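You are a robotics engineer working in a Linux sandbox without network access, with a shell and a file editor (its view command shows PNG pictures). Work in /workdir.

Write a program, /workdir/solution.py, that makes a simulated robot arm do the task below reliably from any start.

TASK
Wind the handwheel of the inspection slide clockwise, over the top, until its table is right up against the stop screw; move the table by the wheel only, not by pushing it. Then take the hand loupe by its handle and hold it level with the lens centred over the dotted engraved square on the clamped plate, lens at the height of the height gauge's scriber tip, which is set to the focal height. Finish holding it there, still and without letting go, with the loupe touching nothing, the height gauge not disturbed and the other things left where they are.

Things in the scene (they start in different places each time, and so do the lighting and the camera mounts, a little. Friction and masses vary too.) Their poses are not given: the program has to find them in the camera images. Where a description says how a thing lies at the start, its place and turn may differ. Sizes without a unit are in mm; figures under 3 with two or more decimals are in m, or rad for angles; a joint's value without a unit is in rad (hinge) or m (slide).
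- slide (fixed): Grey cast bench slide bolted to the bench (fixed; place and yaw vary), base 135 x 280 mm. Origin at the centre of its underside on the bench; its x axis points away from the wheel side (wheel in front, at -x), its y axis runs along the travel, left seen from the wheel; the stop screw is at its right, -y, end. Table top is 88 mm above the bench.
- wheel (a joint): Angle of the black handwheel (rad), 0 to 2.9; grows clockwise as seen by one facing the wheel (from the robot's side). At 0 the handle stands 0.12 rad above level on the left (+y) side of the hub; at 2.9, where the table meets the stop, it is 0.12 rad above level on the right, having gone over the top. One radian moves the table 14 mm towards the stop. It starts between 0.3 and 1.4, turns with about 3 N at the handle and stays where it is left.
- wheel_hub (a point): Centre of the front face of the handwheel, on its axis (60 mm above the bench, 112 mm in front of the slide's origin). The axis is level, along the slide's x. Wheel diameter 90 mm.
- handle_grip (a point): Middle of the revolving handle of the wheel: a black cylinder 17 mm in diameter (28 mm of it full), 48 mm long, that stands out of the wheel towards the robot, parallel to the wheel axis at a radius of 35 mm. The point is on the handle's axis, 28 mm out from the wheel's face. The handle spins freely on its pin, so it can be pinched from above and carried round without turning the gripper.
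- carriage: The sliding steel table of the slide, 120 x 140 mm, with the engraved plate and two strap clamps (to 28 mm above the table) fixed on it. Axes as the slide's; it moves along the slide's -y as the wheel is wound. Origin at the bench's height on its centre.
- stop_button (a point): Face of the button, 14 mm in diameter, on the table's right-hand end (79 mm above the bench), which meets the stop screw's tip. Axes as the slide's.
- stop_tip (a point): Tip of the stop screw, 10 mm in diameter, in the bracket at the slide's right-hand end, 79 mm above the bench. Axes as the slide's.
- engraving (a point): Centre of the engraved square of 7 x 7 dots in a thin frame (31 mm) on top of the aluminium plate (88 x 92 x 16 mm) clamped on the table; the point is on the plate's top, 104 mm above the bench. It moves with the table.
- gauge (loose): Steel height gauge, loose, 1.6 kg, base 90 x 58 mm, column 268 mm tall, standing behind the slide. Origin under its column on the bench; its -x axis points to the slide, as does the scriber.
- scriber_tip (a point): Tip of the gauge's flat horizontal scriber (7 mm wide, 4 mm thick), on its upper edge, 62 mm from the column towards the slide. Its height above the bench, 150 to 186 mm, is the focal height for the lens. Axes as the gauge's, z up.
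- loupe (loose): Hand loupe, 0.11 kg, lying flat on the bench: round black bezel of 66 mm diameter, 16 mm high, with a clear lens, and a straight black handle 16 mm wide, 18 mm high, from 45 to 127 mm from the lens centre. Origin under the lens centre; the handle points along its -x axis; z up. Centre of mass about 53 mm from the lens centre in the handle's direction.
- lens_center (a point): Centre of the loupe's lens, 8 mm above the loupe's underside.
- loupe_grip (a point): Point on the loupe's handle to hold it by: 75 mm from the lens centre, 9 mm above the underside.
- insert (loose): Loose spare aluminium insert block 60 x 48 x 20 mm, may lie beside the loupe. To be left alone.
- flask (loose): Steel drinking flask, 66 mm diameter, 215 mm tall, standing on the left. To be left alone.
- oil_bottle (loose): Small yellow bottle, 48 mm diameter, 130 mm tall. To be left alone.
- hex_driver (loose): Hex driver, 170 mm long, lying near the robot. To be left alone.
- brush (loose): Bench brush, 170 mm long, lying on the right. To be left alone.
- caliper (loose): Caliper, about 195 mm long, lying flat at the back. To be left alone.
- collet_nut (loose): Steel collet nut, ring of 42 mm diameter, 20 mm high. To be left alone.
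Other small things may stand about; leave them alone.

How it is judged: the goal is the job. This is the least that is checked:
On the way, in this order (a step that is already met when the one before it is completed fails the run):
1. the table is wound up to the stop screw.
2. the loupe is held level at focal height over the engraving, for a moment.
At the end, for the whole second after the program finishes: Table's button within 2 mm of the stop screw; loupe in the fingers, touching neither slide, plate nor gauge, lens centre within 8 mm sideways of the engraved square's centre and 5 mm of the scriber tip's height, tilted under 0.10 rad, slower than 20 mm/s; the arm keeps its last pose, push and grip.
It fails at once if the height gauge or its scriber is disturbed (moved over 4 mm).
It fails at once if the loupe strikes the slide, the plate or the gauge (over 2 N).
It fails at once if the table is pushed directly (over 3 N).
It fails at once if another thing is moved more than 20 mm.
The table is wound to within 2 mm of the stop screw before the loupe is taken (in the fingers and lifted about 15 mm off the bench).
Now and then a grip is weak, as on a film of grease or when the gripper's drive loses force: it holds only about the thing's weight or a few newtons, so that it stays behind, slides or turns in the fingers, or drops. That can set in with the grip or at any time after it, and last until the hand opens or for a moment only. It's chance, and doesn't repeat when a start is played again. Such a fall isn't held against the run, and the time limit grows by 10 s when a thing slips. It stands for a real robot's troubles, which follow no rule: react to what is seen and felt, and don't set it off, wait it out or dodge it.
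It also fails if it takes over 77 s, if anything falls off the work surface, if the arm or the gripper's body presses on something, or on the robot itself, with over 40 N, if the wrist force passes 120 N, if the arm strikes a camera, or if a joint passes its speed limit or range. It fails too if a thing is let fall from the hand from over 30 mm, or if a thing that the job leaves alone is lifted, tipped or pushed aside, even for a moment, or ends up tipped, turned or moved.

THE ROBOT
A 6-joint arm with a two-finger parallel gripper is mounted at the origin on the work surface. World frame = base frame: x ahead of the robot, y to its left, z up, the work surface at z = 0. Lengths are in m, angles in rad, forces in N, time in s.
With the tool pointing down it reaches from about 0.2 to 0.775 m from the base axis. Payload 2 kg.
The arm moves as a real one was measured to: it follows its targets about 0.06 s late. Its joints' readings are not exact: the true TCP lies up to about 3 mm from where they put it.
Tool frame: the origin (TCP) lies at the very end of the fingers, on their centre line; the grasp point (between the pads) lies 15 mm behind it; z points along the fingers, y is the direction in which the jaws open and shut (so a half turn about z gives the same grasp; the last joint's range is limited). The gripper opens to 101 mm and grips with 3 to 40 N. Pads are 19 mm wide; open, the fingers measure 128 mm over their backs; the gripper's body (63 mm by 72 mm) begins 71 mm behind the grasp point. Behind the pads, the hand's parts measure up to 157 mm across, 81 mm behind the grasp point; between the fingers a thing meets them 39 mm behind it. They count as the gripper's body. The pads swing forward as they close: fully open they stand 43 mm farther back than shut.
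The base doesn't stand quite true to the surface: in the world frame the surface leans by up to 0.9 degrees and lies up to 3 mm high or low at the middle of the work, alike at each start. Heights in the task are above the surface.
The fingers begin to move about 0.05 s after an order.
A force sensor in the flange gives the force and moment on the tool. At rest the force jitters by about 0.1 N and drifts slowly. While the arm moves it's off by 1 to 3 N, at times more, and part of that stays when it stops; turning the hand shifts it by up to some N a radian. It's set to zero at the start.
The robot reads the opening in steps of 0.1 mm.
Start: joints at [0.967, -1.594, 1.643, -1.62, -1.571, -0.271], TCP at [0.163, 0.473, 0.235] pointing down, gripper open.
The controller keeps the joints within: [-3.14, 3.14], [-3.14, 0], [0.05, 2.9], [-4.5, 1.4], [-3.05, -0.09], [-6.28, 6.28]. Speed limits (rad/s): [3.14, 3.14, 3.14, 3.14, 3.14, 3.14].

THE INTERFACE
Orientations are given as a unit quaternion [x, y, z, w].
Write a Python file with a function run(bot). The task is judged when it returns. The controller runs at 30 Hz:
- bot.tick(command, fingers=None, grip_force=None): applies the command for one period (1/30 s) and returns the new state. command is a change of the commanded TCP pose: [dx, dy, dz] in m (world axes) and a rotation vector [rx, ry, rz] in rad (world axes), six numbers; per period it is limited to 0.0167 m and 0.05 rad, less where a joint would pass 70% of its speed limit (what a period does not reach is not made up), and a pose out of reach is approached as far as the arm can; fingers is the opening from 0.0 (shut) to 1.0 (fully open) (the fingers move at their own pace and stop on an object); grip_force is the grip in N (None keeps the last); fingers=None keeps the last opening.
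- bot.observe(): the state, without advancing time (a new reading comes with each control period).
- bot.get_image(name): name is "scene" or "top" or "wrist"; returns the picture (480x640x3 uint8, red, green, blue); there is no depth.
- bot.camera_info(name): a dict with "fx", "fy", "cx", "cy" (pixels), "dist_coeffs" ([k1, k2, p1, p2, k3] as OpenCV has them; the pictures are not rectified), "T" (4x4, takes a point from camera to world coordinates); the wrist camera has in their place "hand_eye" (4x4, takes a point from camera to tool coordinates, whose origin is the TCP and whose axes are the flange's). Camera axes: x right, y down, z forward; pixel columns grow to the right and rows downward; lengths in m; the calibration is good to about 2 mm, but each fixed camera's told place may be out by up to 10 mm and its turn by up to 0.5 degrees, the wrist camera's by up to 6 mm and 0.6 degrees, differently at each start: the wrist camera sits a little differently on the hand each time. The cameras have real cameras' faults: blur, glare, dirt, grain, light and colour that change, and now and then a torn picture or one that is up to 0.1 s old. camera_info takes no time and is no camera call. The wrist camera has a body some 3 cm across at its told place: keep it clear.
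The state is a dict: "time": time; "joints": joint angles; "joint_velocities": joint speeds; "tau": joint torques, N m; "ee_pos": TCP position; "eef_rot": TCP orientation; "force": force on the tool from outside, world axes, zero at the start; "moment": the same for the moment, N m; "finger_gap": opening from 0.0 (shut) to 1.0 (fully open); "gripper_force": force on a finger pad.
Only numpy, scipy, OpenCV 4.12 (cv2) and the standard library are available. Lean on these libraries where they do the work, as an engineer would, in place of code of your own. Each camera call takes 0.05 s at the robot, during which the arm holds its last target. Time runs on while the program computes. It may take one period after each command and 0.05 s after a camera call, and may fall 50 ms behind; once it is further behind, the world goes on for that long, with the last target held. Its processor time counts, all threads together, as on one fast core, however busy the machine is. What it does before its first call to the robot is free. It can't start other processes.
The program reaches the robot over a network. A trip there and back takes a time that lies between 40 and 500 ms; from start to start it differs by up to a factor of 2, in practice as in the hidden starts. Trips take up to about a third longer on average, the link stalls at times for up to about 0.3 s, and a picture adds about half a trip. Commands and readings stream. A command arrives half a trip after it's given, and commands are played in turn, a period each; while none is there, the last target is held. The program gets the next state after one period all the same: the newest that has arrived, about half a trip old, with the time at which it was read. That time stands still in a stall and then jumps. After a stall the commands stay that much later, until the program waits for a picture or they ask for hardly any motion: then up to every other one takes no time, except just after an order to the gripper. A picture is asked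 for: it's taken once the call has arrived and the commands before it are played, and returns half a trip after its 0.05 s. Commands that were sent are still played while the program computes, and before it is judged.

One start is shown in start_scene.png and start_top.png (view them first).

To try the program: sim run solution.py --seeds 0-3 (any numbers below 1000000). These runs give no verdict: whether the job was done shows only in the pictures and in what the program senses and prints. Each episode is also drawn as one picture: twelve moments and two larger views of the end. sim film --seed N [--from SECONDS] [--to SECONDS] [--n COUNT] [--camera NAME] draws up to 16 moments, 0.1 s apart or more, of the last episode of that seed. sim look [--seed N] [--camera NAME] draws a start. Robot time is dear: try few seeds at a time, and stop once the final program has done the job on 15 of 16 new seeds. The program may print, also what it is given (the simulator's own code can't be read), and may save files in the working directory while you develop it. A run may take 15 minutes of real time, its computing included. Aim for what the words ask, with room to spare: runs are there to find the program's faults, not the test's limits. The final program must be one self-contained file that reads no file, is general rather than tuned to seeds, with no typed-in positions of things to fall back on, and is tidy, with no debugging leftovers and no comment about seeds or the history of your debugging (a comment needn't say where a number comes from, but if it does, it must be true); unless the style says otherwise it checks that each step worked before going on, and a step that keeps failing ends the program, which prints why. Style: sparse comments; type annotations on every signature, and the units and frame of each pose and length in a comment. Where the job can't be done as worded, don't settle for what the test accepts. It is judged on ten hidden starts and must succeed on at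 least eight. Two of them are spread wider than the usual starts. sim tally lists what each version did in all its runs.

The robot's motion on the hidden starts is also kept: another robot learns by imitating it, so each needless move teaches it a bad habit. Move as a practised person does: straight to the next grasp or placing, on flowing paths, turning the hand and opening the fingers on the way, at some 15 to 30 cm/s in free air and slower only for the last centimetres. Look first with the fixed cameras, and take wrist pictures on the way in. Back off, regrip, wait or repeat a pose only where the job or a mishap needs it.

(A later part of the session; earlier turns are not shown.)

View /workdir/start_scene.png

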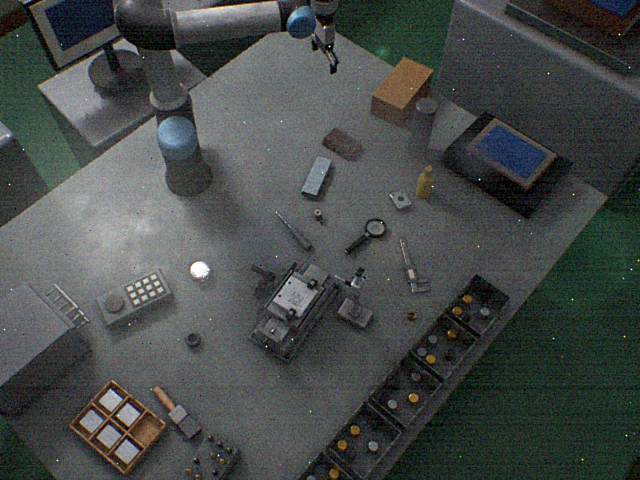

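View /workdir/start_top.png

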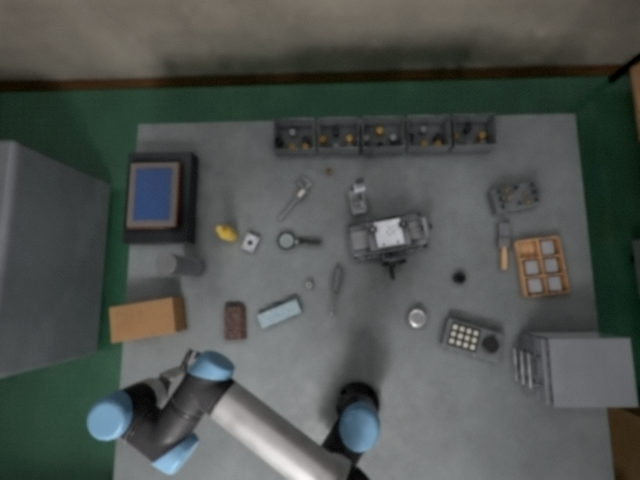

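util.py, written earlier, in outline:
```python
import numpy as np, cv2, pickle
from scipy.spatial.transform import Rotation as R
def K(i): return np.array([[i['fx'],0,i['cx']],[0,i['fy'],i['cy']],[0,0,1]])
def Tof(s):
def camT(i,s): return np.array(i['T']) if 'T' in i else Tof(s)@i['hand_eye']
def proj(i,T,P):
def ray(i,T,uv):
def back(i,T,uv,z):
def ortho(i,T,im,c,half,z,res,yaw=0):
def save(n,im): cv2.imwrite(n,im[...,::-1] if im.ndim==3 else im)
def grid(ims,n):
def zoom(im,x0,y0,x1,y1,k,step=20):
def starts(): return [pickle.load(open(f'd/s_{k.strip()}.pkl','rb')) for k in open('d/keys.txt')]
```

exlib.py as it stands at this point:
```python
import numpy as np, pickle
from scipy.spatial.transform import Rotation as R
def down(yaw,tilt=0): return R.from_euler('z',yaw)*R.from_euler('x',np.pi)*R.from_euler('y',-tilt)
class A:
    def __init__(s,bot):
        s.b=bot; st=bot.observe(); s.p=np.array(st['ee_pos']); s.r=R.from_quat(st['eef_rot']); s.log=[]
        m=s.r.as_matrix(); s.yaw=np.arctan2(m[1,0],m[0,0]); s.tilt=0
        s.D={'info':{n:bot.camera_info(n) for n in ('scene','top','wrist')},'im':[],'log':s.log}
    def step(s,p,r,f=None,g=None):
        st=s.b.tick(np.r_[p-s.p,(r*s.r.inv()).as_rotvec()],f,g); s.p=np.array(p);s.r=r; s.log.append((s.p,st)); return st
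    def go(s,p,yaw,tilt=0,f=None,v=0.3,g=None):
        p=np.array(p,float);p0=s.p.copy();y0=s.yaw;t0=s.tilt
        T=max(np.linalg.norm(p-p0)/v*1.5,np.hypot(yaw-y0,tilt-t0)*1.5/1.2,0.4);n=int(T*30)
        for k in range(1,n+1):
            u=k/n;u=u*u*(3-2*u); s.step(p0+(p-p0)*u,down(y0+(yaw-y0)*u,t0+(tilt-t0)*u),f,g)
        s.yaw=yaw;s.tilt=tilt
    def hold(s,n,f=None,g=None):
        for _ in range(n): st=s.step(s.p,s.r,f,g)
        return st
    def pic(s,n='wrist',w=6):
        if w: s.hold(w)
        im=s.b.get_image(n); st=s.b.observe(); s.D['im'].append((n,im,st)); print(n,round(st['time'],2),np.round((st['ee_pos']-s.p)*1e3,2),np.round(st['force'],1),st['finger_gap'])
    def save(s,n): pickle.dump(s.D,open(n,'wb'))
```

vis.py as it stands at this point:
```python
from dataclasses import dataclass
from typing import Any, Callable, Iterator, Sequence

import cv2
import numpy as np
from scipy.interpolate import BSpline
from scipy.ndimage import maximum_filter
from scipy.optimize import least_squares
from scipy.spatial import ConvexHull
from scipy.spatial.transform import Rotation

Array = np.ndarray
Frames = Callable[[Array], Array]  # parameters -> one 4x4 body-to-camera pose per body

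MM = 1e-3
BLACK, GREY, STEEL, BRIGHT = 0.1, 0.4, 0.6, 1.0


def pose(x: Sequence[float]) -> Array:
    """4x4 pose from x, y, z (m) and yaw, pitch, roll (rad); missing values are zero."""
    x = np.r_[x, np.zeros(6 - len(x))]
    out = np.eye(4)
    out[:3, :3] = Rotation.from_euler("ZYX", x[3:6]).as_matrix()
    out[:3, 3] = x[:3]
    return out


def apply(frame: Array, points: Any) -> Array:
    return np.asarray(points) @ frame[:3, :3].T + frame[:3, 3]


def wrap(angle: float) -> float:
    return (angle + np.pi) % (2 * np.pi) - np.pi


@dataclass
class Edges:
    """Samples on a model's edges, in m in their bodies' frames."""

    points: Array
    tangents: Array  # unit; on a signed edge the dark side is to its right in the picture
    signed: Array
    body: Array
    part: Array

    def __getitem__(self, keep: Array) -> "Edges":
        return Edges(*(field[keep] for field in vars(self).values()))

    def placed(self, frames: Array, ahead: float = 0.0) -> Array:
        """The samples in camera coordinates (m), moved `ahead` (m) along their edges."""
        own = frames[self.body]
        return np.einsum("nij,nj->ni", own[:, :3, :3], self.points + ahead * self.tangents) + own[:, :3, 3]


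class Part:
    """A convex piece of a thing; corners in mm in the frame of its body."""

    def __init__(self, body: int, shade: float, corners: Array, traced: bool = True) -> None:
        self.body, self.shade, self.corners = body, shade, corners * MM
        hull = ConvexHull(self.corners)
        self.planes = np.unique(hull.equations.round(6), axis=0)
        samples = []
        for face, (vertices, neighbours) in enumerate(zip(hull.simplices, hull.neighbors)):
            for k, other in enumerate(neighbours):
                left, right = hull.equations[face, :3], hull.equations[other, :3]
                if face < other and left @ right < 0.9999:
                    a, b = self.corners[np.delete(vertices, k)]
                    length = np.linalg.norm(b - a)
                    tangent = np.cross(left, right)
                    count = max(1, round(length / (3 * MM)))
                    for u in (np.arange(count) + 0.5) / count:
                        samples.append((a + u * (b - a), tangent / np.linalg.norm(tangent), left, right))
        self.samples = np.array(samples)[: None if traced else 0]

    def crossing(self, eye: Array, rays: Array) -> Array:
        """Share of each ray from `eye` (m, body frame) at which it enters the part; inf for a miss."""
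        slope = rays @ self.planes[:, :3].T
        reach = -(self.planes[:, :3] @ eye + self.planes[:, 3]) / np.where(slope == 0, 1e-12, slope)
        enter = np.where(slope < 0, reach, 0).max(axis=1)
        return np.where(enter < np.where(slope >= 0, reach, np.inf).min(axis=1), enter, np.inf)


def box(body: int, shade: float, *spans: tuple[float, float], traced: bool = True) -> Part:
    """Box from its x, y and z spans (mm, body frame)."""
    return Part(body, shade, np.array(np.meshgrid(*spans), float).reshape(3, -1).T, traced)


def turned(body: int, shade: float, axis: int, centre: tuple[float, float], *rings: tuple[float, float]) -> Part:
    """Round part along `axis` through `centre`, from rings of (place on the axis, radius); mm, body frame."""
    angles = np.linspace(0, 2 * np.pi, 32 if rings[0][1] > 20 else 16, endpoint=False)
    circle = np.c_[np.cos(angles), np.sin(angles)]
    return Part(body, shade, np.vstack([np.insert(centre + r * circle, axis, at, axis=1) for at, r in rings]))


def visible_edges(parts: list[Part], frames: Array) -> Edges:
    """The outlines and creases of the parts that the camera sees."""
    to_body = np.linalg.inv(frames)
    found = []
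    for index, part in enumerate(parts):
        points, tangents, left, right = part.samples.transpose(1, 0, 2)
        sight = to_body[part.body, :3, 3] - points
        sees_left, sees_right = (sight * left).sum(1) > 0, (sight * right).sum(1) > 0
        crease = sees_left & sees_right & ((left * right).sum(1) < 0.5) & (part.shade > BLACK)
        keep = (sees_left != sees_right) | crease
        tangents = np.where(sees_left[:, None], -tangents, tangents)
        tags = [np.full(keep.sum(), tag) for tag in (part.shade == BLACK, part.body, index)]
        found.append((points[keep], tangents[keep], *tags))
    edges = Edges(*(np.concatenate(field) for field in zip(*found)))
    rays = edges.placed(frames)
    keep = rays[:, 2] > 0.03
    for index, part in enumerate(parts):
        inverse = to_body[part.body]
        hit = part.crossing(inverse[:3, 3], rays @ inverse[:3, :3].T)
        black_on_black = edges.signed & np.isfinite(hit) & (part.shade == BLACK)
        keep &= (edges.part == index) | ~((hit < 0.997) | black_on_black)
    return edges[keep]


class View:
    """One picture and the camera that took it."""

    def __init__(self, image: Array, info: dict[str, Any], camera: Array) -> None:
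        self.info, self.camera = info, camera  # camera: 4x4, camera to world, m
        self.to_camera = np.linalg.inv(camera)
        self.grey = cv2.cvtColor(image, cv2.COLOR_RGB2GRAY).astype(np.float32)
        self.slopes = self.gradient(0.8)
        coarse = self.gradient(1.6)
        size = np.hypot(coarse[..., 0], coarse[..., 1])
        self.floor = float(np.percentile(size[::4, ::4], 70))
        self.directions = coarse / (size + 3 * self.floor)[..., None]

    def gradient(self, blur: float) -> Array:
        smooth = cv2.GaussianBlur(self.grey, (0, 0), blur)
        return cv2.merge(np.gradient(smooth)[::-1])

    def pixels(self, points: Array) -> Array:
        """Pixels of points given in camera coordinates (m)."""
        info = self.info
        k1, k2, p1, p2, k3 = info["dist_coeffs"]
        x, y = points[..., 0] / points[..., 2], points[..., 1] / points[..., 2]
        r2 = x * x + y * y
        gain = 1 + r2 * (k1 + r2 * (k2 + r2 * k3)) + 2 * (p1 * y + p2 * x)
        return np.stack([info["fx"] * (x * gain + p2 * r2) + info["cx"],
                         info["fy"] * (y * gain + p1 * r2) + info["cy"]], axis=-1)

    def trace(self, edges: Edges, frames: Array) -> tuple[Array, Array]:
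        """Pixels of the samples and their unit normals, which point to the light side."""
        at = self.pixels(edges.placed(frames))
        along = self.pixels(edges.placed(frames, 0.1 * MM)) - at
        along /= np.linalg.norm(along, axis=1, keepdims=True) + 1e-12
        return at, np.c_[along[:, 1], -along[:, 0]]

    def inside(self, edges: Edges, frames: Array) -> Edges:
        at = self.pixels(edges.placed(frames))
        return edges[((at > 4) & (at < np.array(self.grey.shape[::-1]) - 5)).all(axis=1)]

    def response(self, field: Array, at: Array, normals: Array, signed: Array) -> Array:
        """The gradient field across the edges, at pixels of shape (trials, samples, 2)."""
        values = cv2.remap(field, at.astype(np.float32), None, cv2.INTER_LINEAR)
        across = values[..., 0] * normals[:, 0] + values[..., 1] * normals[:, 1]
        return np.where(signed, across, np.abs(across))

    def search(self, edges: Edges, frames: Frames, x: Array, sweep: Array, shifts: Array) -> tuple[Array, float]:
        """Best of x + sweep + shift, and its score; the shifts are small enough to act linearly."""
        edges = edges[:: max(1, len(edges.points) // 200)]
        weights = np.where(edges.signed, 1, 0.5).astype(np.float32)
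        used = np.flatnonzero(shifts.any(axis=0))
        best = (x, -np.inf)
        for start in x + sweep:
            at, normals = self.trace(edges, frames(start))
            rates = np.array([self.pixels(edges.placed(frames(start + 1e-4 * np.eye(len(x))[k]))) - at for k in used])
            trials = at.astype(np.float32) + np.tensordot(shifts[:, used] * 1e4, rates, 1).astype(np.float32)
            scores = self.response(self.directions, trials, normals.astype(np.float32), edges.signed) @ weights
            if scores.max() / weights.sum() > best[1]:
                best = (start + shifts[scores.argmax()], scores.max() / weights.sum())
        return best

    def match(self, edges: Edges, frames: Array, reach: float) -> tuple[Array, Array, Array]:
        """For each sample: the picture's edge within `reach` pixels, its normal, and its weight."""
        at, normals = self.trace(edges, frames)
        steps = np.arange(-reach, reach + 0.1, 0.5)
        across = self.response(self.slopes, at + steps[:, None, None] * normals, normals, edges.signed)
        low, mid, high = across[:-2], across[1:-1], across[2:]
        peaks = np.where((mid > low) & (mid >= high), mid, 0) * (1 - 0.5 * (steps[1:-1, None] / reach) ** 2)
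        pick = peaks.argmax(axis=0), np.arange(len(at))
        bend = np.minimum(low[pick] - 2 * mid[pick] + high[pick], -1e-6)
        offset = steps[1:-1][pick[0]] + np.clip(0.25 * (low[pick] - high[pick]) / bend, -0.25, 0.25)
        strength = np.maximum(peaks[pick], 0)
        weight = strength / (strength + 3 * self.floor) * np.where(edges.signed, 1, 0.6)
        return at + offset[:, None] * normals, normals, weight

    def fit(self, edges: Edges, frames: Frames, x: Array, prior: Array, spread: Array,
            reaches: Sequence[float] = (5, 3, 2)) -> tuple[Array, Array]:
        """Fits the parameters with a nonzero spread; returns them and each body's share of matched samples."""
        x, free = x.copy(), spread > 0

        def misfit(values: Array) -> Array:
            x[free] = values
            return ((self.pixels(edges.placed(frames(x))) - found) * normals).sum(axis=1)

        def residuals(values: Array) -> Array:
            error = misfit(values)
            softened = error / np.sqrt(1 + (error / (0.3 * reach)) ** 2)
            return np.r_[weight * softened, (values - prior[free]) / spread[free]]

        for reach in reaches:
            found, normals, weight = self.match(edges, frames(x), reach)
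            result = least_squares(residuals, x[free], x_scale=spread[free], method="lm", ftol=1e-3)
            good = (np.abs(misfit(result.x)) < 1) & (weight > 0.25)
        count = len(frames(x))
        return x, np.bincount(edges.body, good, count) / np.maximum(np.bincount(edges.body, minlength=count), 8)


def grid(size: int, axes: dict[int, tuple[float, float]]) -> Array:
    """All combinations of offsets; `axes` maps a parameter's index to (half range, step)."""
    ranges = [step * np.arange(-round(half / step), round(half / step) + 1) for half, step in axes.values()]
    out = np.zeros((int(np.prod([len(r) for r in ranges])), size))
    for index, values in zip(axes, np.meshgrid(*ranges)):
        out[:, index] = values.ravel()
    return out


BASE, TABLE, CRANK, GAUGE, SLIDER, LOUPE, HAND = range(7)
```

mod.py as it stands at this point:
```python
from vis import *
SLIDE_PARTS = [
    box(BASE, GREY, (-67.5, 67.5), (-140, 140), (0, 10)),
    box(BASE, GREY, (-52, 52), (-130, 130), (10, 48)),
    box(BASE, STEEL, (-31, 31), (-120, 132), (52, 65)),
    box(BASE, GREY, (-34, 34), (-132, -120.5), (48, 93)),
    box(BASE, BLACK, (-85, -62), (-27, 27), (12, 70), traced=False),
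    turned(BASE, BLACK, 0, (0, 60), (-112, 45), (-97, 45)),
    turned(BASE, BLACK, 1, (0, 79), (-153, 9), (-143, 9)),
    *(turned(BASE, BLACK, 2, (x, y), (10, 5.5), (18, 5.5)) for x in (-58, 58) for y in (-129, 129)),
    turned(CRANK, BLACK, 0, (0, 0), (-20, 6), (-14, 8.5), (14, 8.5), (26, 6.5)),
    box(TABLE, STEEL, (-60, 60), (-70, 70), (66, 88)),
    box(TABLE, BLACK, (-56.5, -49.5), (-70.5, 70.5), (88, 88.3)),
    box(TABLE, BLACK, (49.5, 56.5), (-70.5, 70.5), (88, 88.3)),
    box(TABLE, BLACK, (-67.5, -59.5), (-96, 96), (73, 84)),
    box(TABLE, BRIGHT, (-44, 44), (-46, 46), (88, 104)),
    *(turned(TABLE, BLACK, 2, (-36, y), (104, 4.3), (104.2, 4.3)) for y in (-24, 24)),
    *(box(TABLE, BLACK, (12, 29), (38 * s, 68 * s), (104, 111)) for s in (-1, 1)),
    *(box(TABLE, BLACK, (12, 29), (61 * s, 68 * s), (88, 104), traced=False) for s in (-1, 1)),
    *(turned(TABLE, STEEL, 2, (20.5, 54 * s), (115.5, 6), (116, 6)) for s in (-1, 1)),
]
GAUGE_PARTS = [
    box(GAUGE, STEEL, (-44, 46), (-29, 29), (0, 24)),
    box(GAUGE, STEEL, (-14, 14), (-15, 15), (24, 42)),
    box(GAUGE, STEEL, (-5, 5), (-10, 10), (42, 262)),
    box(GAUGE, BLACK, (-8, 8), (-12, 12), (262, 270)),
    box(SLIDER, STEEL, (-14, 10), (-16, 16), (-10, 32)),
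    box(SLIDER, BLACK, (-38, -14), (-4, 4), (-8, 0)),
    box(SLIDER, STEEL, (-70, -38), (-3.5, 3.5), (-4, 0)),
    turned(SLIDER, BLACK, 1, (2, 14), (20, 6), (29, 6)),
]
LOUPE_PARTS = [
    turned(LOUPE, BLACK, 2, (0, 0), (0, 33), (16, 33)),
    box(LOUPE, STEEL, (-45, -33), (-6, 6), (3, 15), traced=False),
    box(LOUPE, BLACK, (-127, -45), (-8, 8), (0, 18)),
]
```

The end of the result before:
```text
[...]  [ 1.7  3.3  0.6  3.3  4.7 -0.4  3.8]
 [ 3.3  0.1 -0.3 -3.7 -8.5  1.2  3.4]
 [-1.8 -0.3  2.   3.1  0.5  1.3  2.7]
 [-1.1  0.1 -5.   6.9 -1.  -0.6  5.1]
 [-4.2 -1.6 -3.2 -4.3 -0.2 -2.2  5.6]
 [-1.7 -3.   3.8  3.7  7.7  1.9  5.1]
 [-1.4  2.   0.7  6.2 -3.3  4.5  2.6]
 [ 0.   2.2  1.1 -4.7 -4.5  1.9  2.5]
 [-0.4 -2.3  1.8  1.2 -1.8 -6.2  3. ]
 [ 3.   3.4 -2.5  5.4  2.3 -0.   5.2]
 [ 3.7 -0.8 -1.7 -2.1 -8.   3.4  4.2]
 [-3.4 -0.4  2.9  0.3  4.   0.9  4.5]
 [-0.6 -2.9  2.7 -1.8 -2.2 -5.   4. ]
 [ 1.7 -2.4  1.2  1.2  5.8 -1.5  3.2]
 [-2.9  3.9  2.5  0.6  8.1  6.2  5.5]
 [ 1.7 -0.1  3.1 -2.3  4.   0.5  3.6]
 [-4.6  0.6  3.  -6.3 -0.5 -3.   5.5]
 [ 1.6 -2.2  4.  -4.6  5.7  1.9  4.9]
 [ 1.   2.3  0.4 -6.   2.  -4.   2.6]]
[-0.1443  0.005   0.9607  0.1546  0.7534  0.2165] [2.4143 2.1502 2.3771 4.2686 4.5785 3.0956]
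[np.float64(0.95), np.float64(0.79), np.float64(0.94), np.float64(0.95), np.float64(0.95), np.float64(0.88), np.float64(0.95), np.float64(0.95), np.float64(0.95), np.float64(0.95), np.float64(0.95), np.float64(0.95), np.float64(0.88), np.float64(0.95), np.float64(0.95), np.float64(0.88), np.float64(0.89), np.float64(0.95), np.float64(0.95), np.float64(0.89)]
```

```bash
cd /workdir; cat > det.py <<'E'
from mod import *

# Outline of one fully open finger as the wrist camera sees it: line ends in mm, tool frame.
FINGER_OUTLINE = [
    ((8.3, -69.5, -87.7), (10.5, -61.7, -76.9)),
    ((10.5, -61.7, -76.9), (10.5, -61.8, -47.9)),
    ((10.5, -61.8, -47.9), (9.1, -50.6, -46.2)),
    ((9.1, -50.6, -46.2), (-9.2, -50.6, -46.1)),
    ((-9.2, -50.6, -46.1), (-9.7, -50.8, -60.7)),
    ((6.7, -54.0, -79.4), (6.9, -9.1, -89.4)),
]
CELL = 4 * MM
BENCH_X, BENCH_Y = np.arange(0.1, 0.95, CELL), np.arange(-0.65, 0.7, CELL)  # searched area, m, world


def calibrate_wrist(image: Array, info: dict[str, Any]) -> tuple[Array, float]:
    """Camera-to-tool pose (m) corrected on the open fingers, and the share of their outline that matched."""
    lines = np.array(FINGER_OUTLINE) * MM
    lines = np.vstack([lines, lines[:, ::-1] * (1, -1, 1)])
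    spans = lines[:, 1] - lines[:, 0]
    points = (lines[:, :1] + np.linspace(0.15, 0.85, 10)[:, None] * spans[:, None]).reshape(-1, 3)
    tangents = np.repeat(spans / np.linalg.norm(spans, axis=1, keepdims=True), 10, axis=0)
    zeros = np.zeros(len(points), int)
    edges = Edges(points, tangents, zeros == 0, zeros, zeros)

    def frames(x: Array) -> Array:
        return np.linalg.inv(pose(x[:3]) @ info["hand_eye"] @ pose(np.r_[0, 0, 0, x[3:]]))[None]

    view, told = View(image, info, np.eye(4)), np.zeros(6)
    x, _ = view.search(edges, frames, told, told[None], grid(6, {k: (9 * MM, 1.2 * MM) for k in range(3)}))
    x, matched = view.fit(edges, frames, x, told, np.repeat([2.5 * MM, 0.004], 3), (8, 5, 3))
    return np.linalg.inv(frames(x)[0]), matched[0]


def band_pass(picture: Array) -> Array:
    return cv2.GaussianBlur(picture, (0, 0), 0.8) - cv2.GaussianBlur(picture, (0, 0), 5)


def plan_view(view: View, height: float) -> Array:
    """The picture laid out on the level plane at `height` (m); rows run along world x, columns along y."""
    points = np.stack(np.meshgrid(BENCH_X, BENCH_Y, height, indexing="ij"), axis=-1)[:, :, 0]
    at = view.pixels(apply(view.to_camera, points)).astype(np.float32)
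    return band_pass(np.log(cv2.remap(view.grey, at, None, cv2.INTER_LINEAR, borderMode=cv2.BORDER_REPLICATE) + 15))


def sketch(parts: list[Part], frames: Array, eye: Array, height: float, half: tuple[int, int]) -> Array:
    """Plan view of the parts (frames: body to the sketch's centre on the bench) as seen from `eye` (m)."""
    canvas = np.full((4 * half[0] + 2, 4 * half[1] + 2), 0.5, np.float32)
    placed = [(apply(frames[part.body], part.corners), part.shade) for part in parts]
    for corners, shade in sorted(placed, key=lambda item: item[0][:, 2].max()):
        flat = eye[:2] + (corners[:, :2] - eye[:2]) * (eye[2] - height) / (eye[2] - corners[:, 2:])
        outline = cv2.convexHull((16 * (2 * (flat / CELL + half) + 0.5))[:, ::-1].astype(np.int32))
        cv2.fillConvexPoly(canvas, outline, shade, shift=4)
    return band_pass(np.log(cv2.resize(canvas, None, fx=0.5, fy=0.5, interpolation=cv2.INTER_AREA) + 0.1))


def find_on_bench(views: list[View], parts: list[Part], bodies: Array, height: float,
                  half: tuple[int, int], yaws: Array) -> tuple[Array, float]:
    """Place (x, y in m, yaw in rad; world) at which the fixed cameras best see the parts, and its score."""
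    plans = [plan_view(view, height) for view in views]
    middle = np.array([BENCH_X.mean(), BENCH_Y.mean(), 0])
    best = (np.zeros(3), -np.inf)
    for yaw in yaws:
        frames = pose([0, 0, 0, yaw]) @ bodies
        maps = [cv2.matchTemplate(plan, sketch(parts, frames, view.camera[:3, 3] - middle, height, half),
                                  cv2.TM_CCOEFF_NORMED) for view, plan in zip(views, plans)]
        # The cameras may disagree by a few cells.
        joint = cv2.GaussianBlur(np.mean([cv2.dilate(m, np.ones((7, 7))) for m in maps], axis=0), (0, 0), 1.5)
        if joint.max() > best[1]:
            row, column = np.unravel_index(joint.argmax(), joint.shape)
            best = (np.array([BENCH_X[row + half[0]], BENCH_Y[column + half[1]], yaw]), joint.max())
    return best
E
cat > t_det.py <<'E'
from util import *
import det,time
from det import View,pose,MM
from util import grid as G
S=starts();out=[];res=[]
for k,D in enumerate(S):
    t=time.time()
    vs=[View(im,D['info'][n],np.array(D['info'][n]['T'])) for n,im,s in D['im'][:2]]
    B=np.array([np.eye(4)]*7);B[det.TABLE]=pose([0,.005,0]);B[det.CRANK]=pose([-.14,.02,.089])
    t1=time.time();a,sa=det.find_on_bench(vs,det.SLIDE_PARTS,B,.085,(46,42),np.arange(-.8,.81,.08));t2=time.time()
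    B[det.LOUPE]=pose([.047,0,0])
    b,sb=det.find_on_bench(vs,det.LOUPE_PARTS,B,.012,(23,23),np.arange(36)*np.pi/18);t3=time.time()
    print(k,a,round(sa,2),b,round(sb,2),round(t1-t,2),round(t2-t1,2),round(t3-t2,2));res.append((a,b))
    i=D['info']['top'];T=np.array(i['T']);im=D['im'][1][1]
    out.append(np.hstack([stretch(ortho(i,T,im,a,.18,.085,.002,a[2])),stretch(ortho(i,T,im,b,.09,.012,.001,b[2]))]))
    for u in (90,270): cv2.drawMarker(out[-1],(u,90),(255,0,0))
save('m.png',G(out,5))
E
OPENCV_FOR_THREADS_NUM=1 python3 t_det.py
```

View /workdir/m.png

```text
0 [ 0.528 -0.226 -0.16 ] 0.4 [0.568  0.41   0.3491] 0.53 0.03 0.12 0.15
1 [ 0.536 -0.242 -0.   ] 0.41 [0.372  0.05   3.4907] 0.55 0.02 0.11 0.15
2 [ 0.62  -0.206 -0.08 ] 0.55 [0.328  0.086  3.3161] 0.52 0.02 0.11 0.15
3 [ 0.588 -0.118  0.08 ] 0.63 [0.44   0.398  5.4105] 0.58 0.02 0.11 0.15
4 [ 0.608 -0.118 -0.   ] 0.63 [0.604  0.274  5.4105] 0.57 0.02 0.11 0.15
5 [ 0.592 -0.018 -0.08 ] 0.55 [0.3    0.406  0.1745] 0.5 0.02 0.11 0.15
6 [ 0.604 -0.214 -0.08 ] 0.54 [0.344  0.294  1.9199] 0.58 0.02 0.11 0.14
7 [ 0.6   -0.154 -0.08 ] 0.55 [0.332  0.186  3.3161] 0.58 0.02 0.11 0.14
8 [ 0.548 -0.198  0.08 ] 0.51 [0.356  0.278  1.9199] 0.53 0.02 0.11 0.15
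9 [ 0.584 -0.302  0.08 ] 0.53 [0.46   0.406  2.0944] 0.54 0.02 0.11 0.15
10 [ 0.576 -0.046 -0.16 ] 0.58 [0.356  0.278  5.0615] 0.52 0.02 0.11 0.14
11 [ 0.568 -0.13  -0.16 ] 0.57 [0.372  0.274  2.9671] 0.61 0.02 0.11 0.14
12 [ 0.592 -0.022 -0.16 ] 0.52 [0.464  0.446  2.7925] 0.55 0.02 0.11 0.14
13 [ 0.624 -0.206  0.08 ] 0.48 [0.34   0.054  2.7925] 0.53 0.02 0.11 0.14
14 [ 0.588 -0.194  0.16 ] 0.58 [0.492  0.19   5.0615] 0.57 0.02 0.11 0.14
15 [ 0.6   -0.026 -0.16 ] 0.46 [0.296  0.422  3.1416] 0.55 0.02 0.11 0.14
16 [ 0.58  -0.118  0.08 ] 0.59 [0.32   0.082  2.9671] 0.48 0.02 0.11 0.14
17 [ 0.564 -0.05  -0.08 ] 0.55 [0.584  0.422  1.5708] 0.58 0.02 0.11 0.14
18 [ 0.568 -0.226  0.08 ] 0.49 [0.312  0.418  0.1745] 0.53 0.02 0.11 0.14
19 [ 0.556 -0.094 -0.16 ] 0.48 [0.488  0.186  5.0615] 0.48 0.02 0.11 0.14
```

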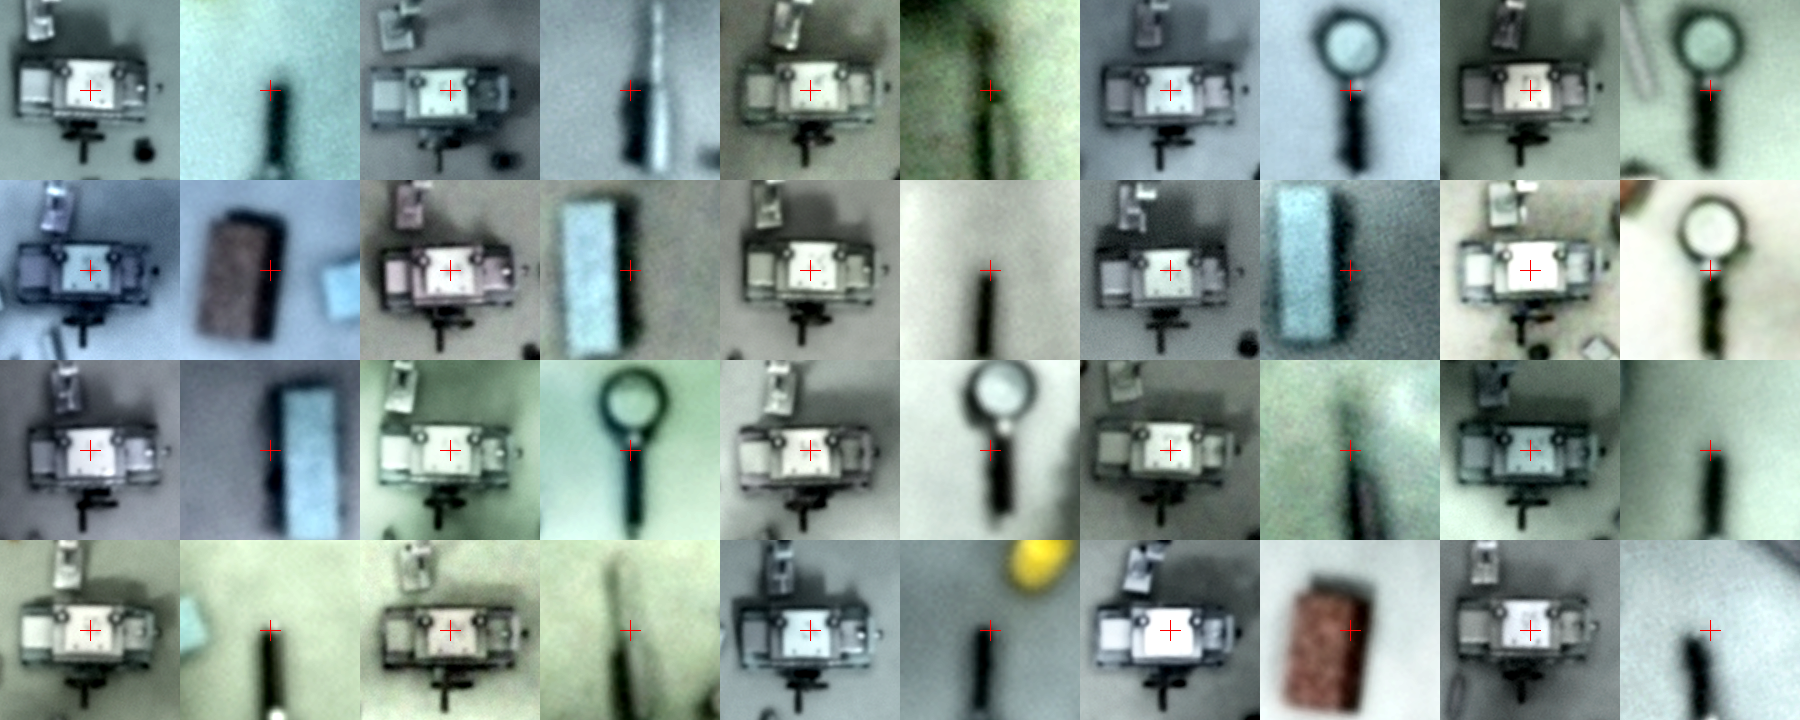

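```bash
cd /workdir; python3 - <<'E'
s=open('vis.py').read()
s=s.replace('''def turned(body: int, shade: float, axis: int, centre: tuple[float, float], *rings: tuple[float, float]) -> Part:''','''def turned(body: int, shade: float, axis: int, centre: tuple[float, float], *rings: tuple[float, float],
           traced: bool = True) -> Part:''').replace("for at, r in rings]))","for at, r in rings]), traced)")
open('vis.py','w').write(s)
s=open('mod.py').read()
s=s.replace("    box(LOUPE, STEEL","    turned(LOUPE, STEEL, 2, (0, 0), (15, 25), (16.1, 25), traced=False),\n    box(LOUPE, STEEL")
open('mod.py','w').write(s)
E
OPENCV_FOR_THREADS_NUM=1 python3 t_det.py
```

View /workdir/m.png

```text
0 [ 0.528 -0.226 -0.16 ] 0.4 [0.488  0.386  3.4907] 0.79 0.02 0.08 0.09
1 [ 0.536 -0.242 -0.   ] 0.41 [0.524  0.334  0.8727] 0.7 0.02 0.07 0.1
2 [ 0.62  -0.206 -0.08 ] 0.55 [0.452  0.27   3.3161] 0.82 0.02 0.07 0.1
3 [ 0.588 -0.118  0.08 ] 0.63 [0.44   0.398  5.4105] 0.84 0.01 0.07 0.11
4 [ 0.608 -0.118 -0.   ] 0.63 [0.6    0.274  5.4105] 0.83 0.02 0.11 0.15
5 [ 0.592 -0.018 -0.08 ] 0.55 [0.568  0.298  3.4907] 0.76 0.02 0.11 0.1
6 [ 0.604 -0.214 -0.08 ] 0.54 [0.496 0.418 0.   ] 0.79 0.01 0.07 0.09
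7 [ 0.6   -0.154 -0.08 ] 0.55 [0.412  0.198  0.1745] 0.79 0.02 0.07 0.1
8 [ 0.548 -0.198  0.08 ] 0.51 [0.56   0.302  5.7596] 0.74 0.01 0.07 0.09
9 [ 0.584 -0.302  0.08 ] 0.53 [0.46   0.406  2.0944] 0.8 0.02 0.07 0.09
10 [ 0.576 -0.046 -0.16 ] 0.58 [0.528  0.246  1.7453] 0.74 0.01 0.07 0.09
11 [ 0.568 -0.13  -0.16 ] 0.57 [0.372  0.27   2.9671] 0.84 0.01 0.07 0.09
12 [ 0.592 -0.022 -0.16 ] 0.52 [0.464  0.45   2.7925] 0.69 0.01 0.07 0.1
13 [ 0.624 -0.206  0.08 ] 0.48 [0.552  0.442  5.0615] 0.71 0.01 0.07 0.09
14 [ 0.588 -0.194  0.16 ] 0.58 [0.464  0.27   1.9199] 0.82 0.01 0.07 0.1
15 [ 0.6   -0.026 -0.16 ] 0.46 [0.38  0.422 0.   ] 0.74 0.01 0.07 0.09
16 [ 0.58  -0.118  0.08 ] 0.59 [0.528  0.242  3.3161] 0.61 0.01 0.07 0.09
17 [ 0.564 -0.05  -0.08 ] 0.55 [0.584  0.338  4.7124] 0.83 0.01 0.11 0.11
18 [ 0.568 -0.226  0.08 ] 0.49 [0.42  0.23  5.236] 0.78 0.02 0.07 0.1
19 [ 0.556 -0.094 -0.16 ] 0.48 [0.452  0.266  2.0944] 0.76 0.01 0.08 0.1
```

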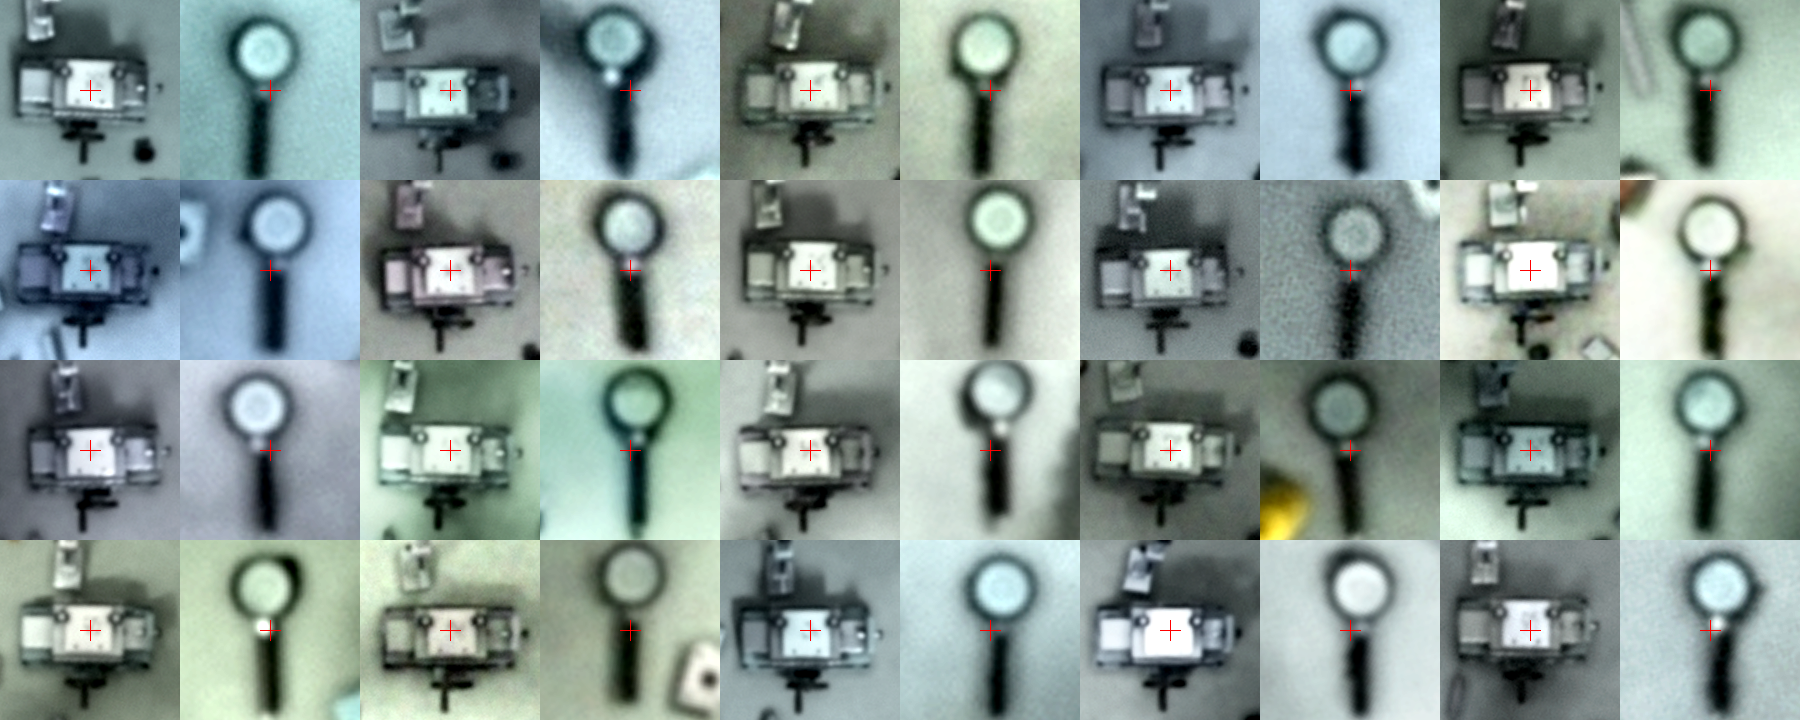

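```bash
cd /workdir; cat > ex3.py <<'E'
import sys,zlib; sys.path.insert(0,'/workdir')
from exlib import *
import det
from det import View,pose
def run(bot):
    a=A(bot); a.pic('scene',0); a.pic('top',0); a.pic('wrist',0); D=a.D
    vs=[View(im,D['info'][n],np.array(D['info'][n]['T'])) for n,im,s in D['im'][:2]]
    B=np.array([np.eye(4)]*7);B[det.TABLE]=pose([0,.005,0]);B[det.CRANK]=pose([-.14,.02,.089]);B[det.LOUPE]=pose([.047,0,0])
    s,_=det.find_on_bench(vs,det.SLIDE_PARTS,B,.085,(46,42),np.arange(-.8,.81,.08))
    l,_=det.find_on_bench(vs,det.LOUPE_PARTS,B,.012,(23,23),np.arange(36)*np.pi/18)
    D['s']=s;D['l']=l;y=s[2]
    W=lambda *p:det.apply(pose([s[0],s[1],0,y]),p)
    a.go(W(0.05,0.09,0.28),y+np.pi/2,v=.4); a.pic()
    a.go(W(0.10,0.04,0.31),y+.2); a.pic()
    a.go(W(0.06,0.04,0.30),y-1.3); a.pic()
    a.go(W(-0.14,0.015,0.15),y,f=0.45); a.pic()
    a.go(W(-0.08,-0.03,0.24),y+.3,f=0.17); a.pic()
    ly=det.wrap(l[2]); p=det.apply(pose([l[0],l[1],0,ly]),(-.028,0,.08))
    a.go(p+[0,0,.15],ly,f=.45,v=.4);a.go(p,ly); a.pic()
    a.save('d/m_%08x.pkl'%zlib.crc32(np.array(a.D['info']['top']['T']).tobytes()))
E
sim run ex3.py --seeds 1,3,5,9,12 | grep -v "^    " ; cat >> util.py <<'E'
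KEYS=[k.strip() for k in open('/workdir/d/keys.txt')]
E
python3 -c "
from util import *
Ds=[pickle.load(open(f'd/m_{KEYS[k]}.pkl','rb')) for k in (1,3,5,9,12)]
save('m.png',grid([cv2.resize(im,None,fx=.52,fy=.52,interpolation=cv2.INTER_AREA) for D in Ds for n,im,s in D['im'][3:]],6))"
```

View /workdir/m.png

```text
seed 1: ran (15.29 s, 0.14 s of it while the program computed)
  peaks (forces smoothed over 0.04 s; joint_speed as a share of its limit): {'wrist_N': 3.41, 'joint_speed': 0.47}
  printed:
seed 3: ran (15.0 s, 0.18 s of it while the program computed)
  peaks (forces smoothed over 0.04 s; joint_speed as a share of its limit): {'wrist_N': 4.48, 'joint_speed': 0.54}
  printed:
seed 5: ran (17.08 s, 0.23 s of it while the program computed)
  peaks (forces smoothed over 0.04 s; joint_speed as a share of its limit): {'wrist_N': 5.5, 'joint_speed': 0.46}
  printed:
seed 9: ran (16.5 s, 0.33 s of it while the program computed)
  peaks (forces smoothed over 0.04 s; joint_speed as a share of its limit): {'wrist_N': 4.5, 'joint_speed': 0.46}
  printed:
seed 12: ran (16.06 s, 0.17 s of it while the program computed)
  peaks (forces smoothed over 0.04 s; joint_speed as a share of its limit): {'wrist_N': 2.13, 'joint_speed': 0.41}
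  printed:
seed 1 drawn, picture: /workdir/pics/film_27_1.png
seed 3 drawn, picture: /workdir/pics/film_27_3.png
seed 5 drawn, picture: /workdir/pics/film_27_5.png
seed 9 drawn, picture: /workdir/pics/film_27_9.png
seed 12 drawn, picture: /workdir/pics/film_27_12.png
5 run
```

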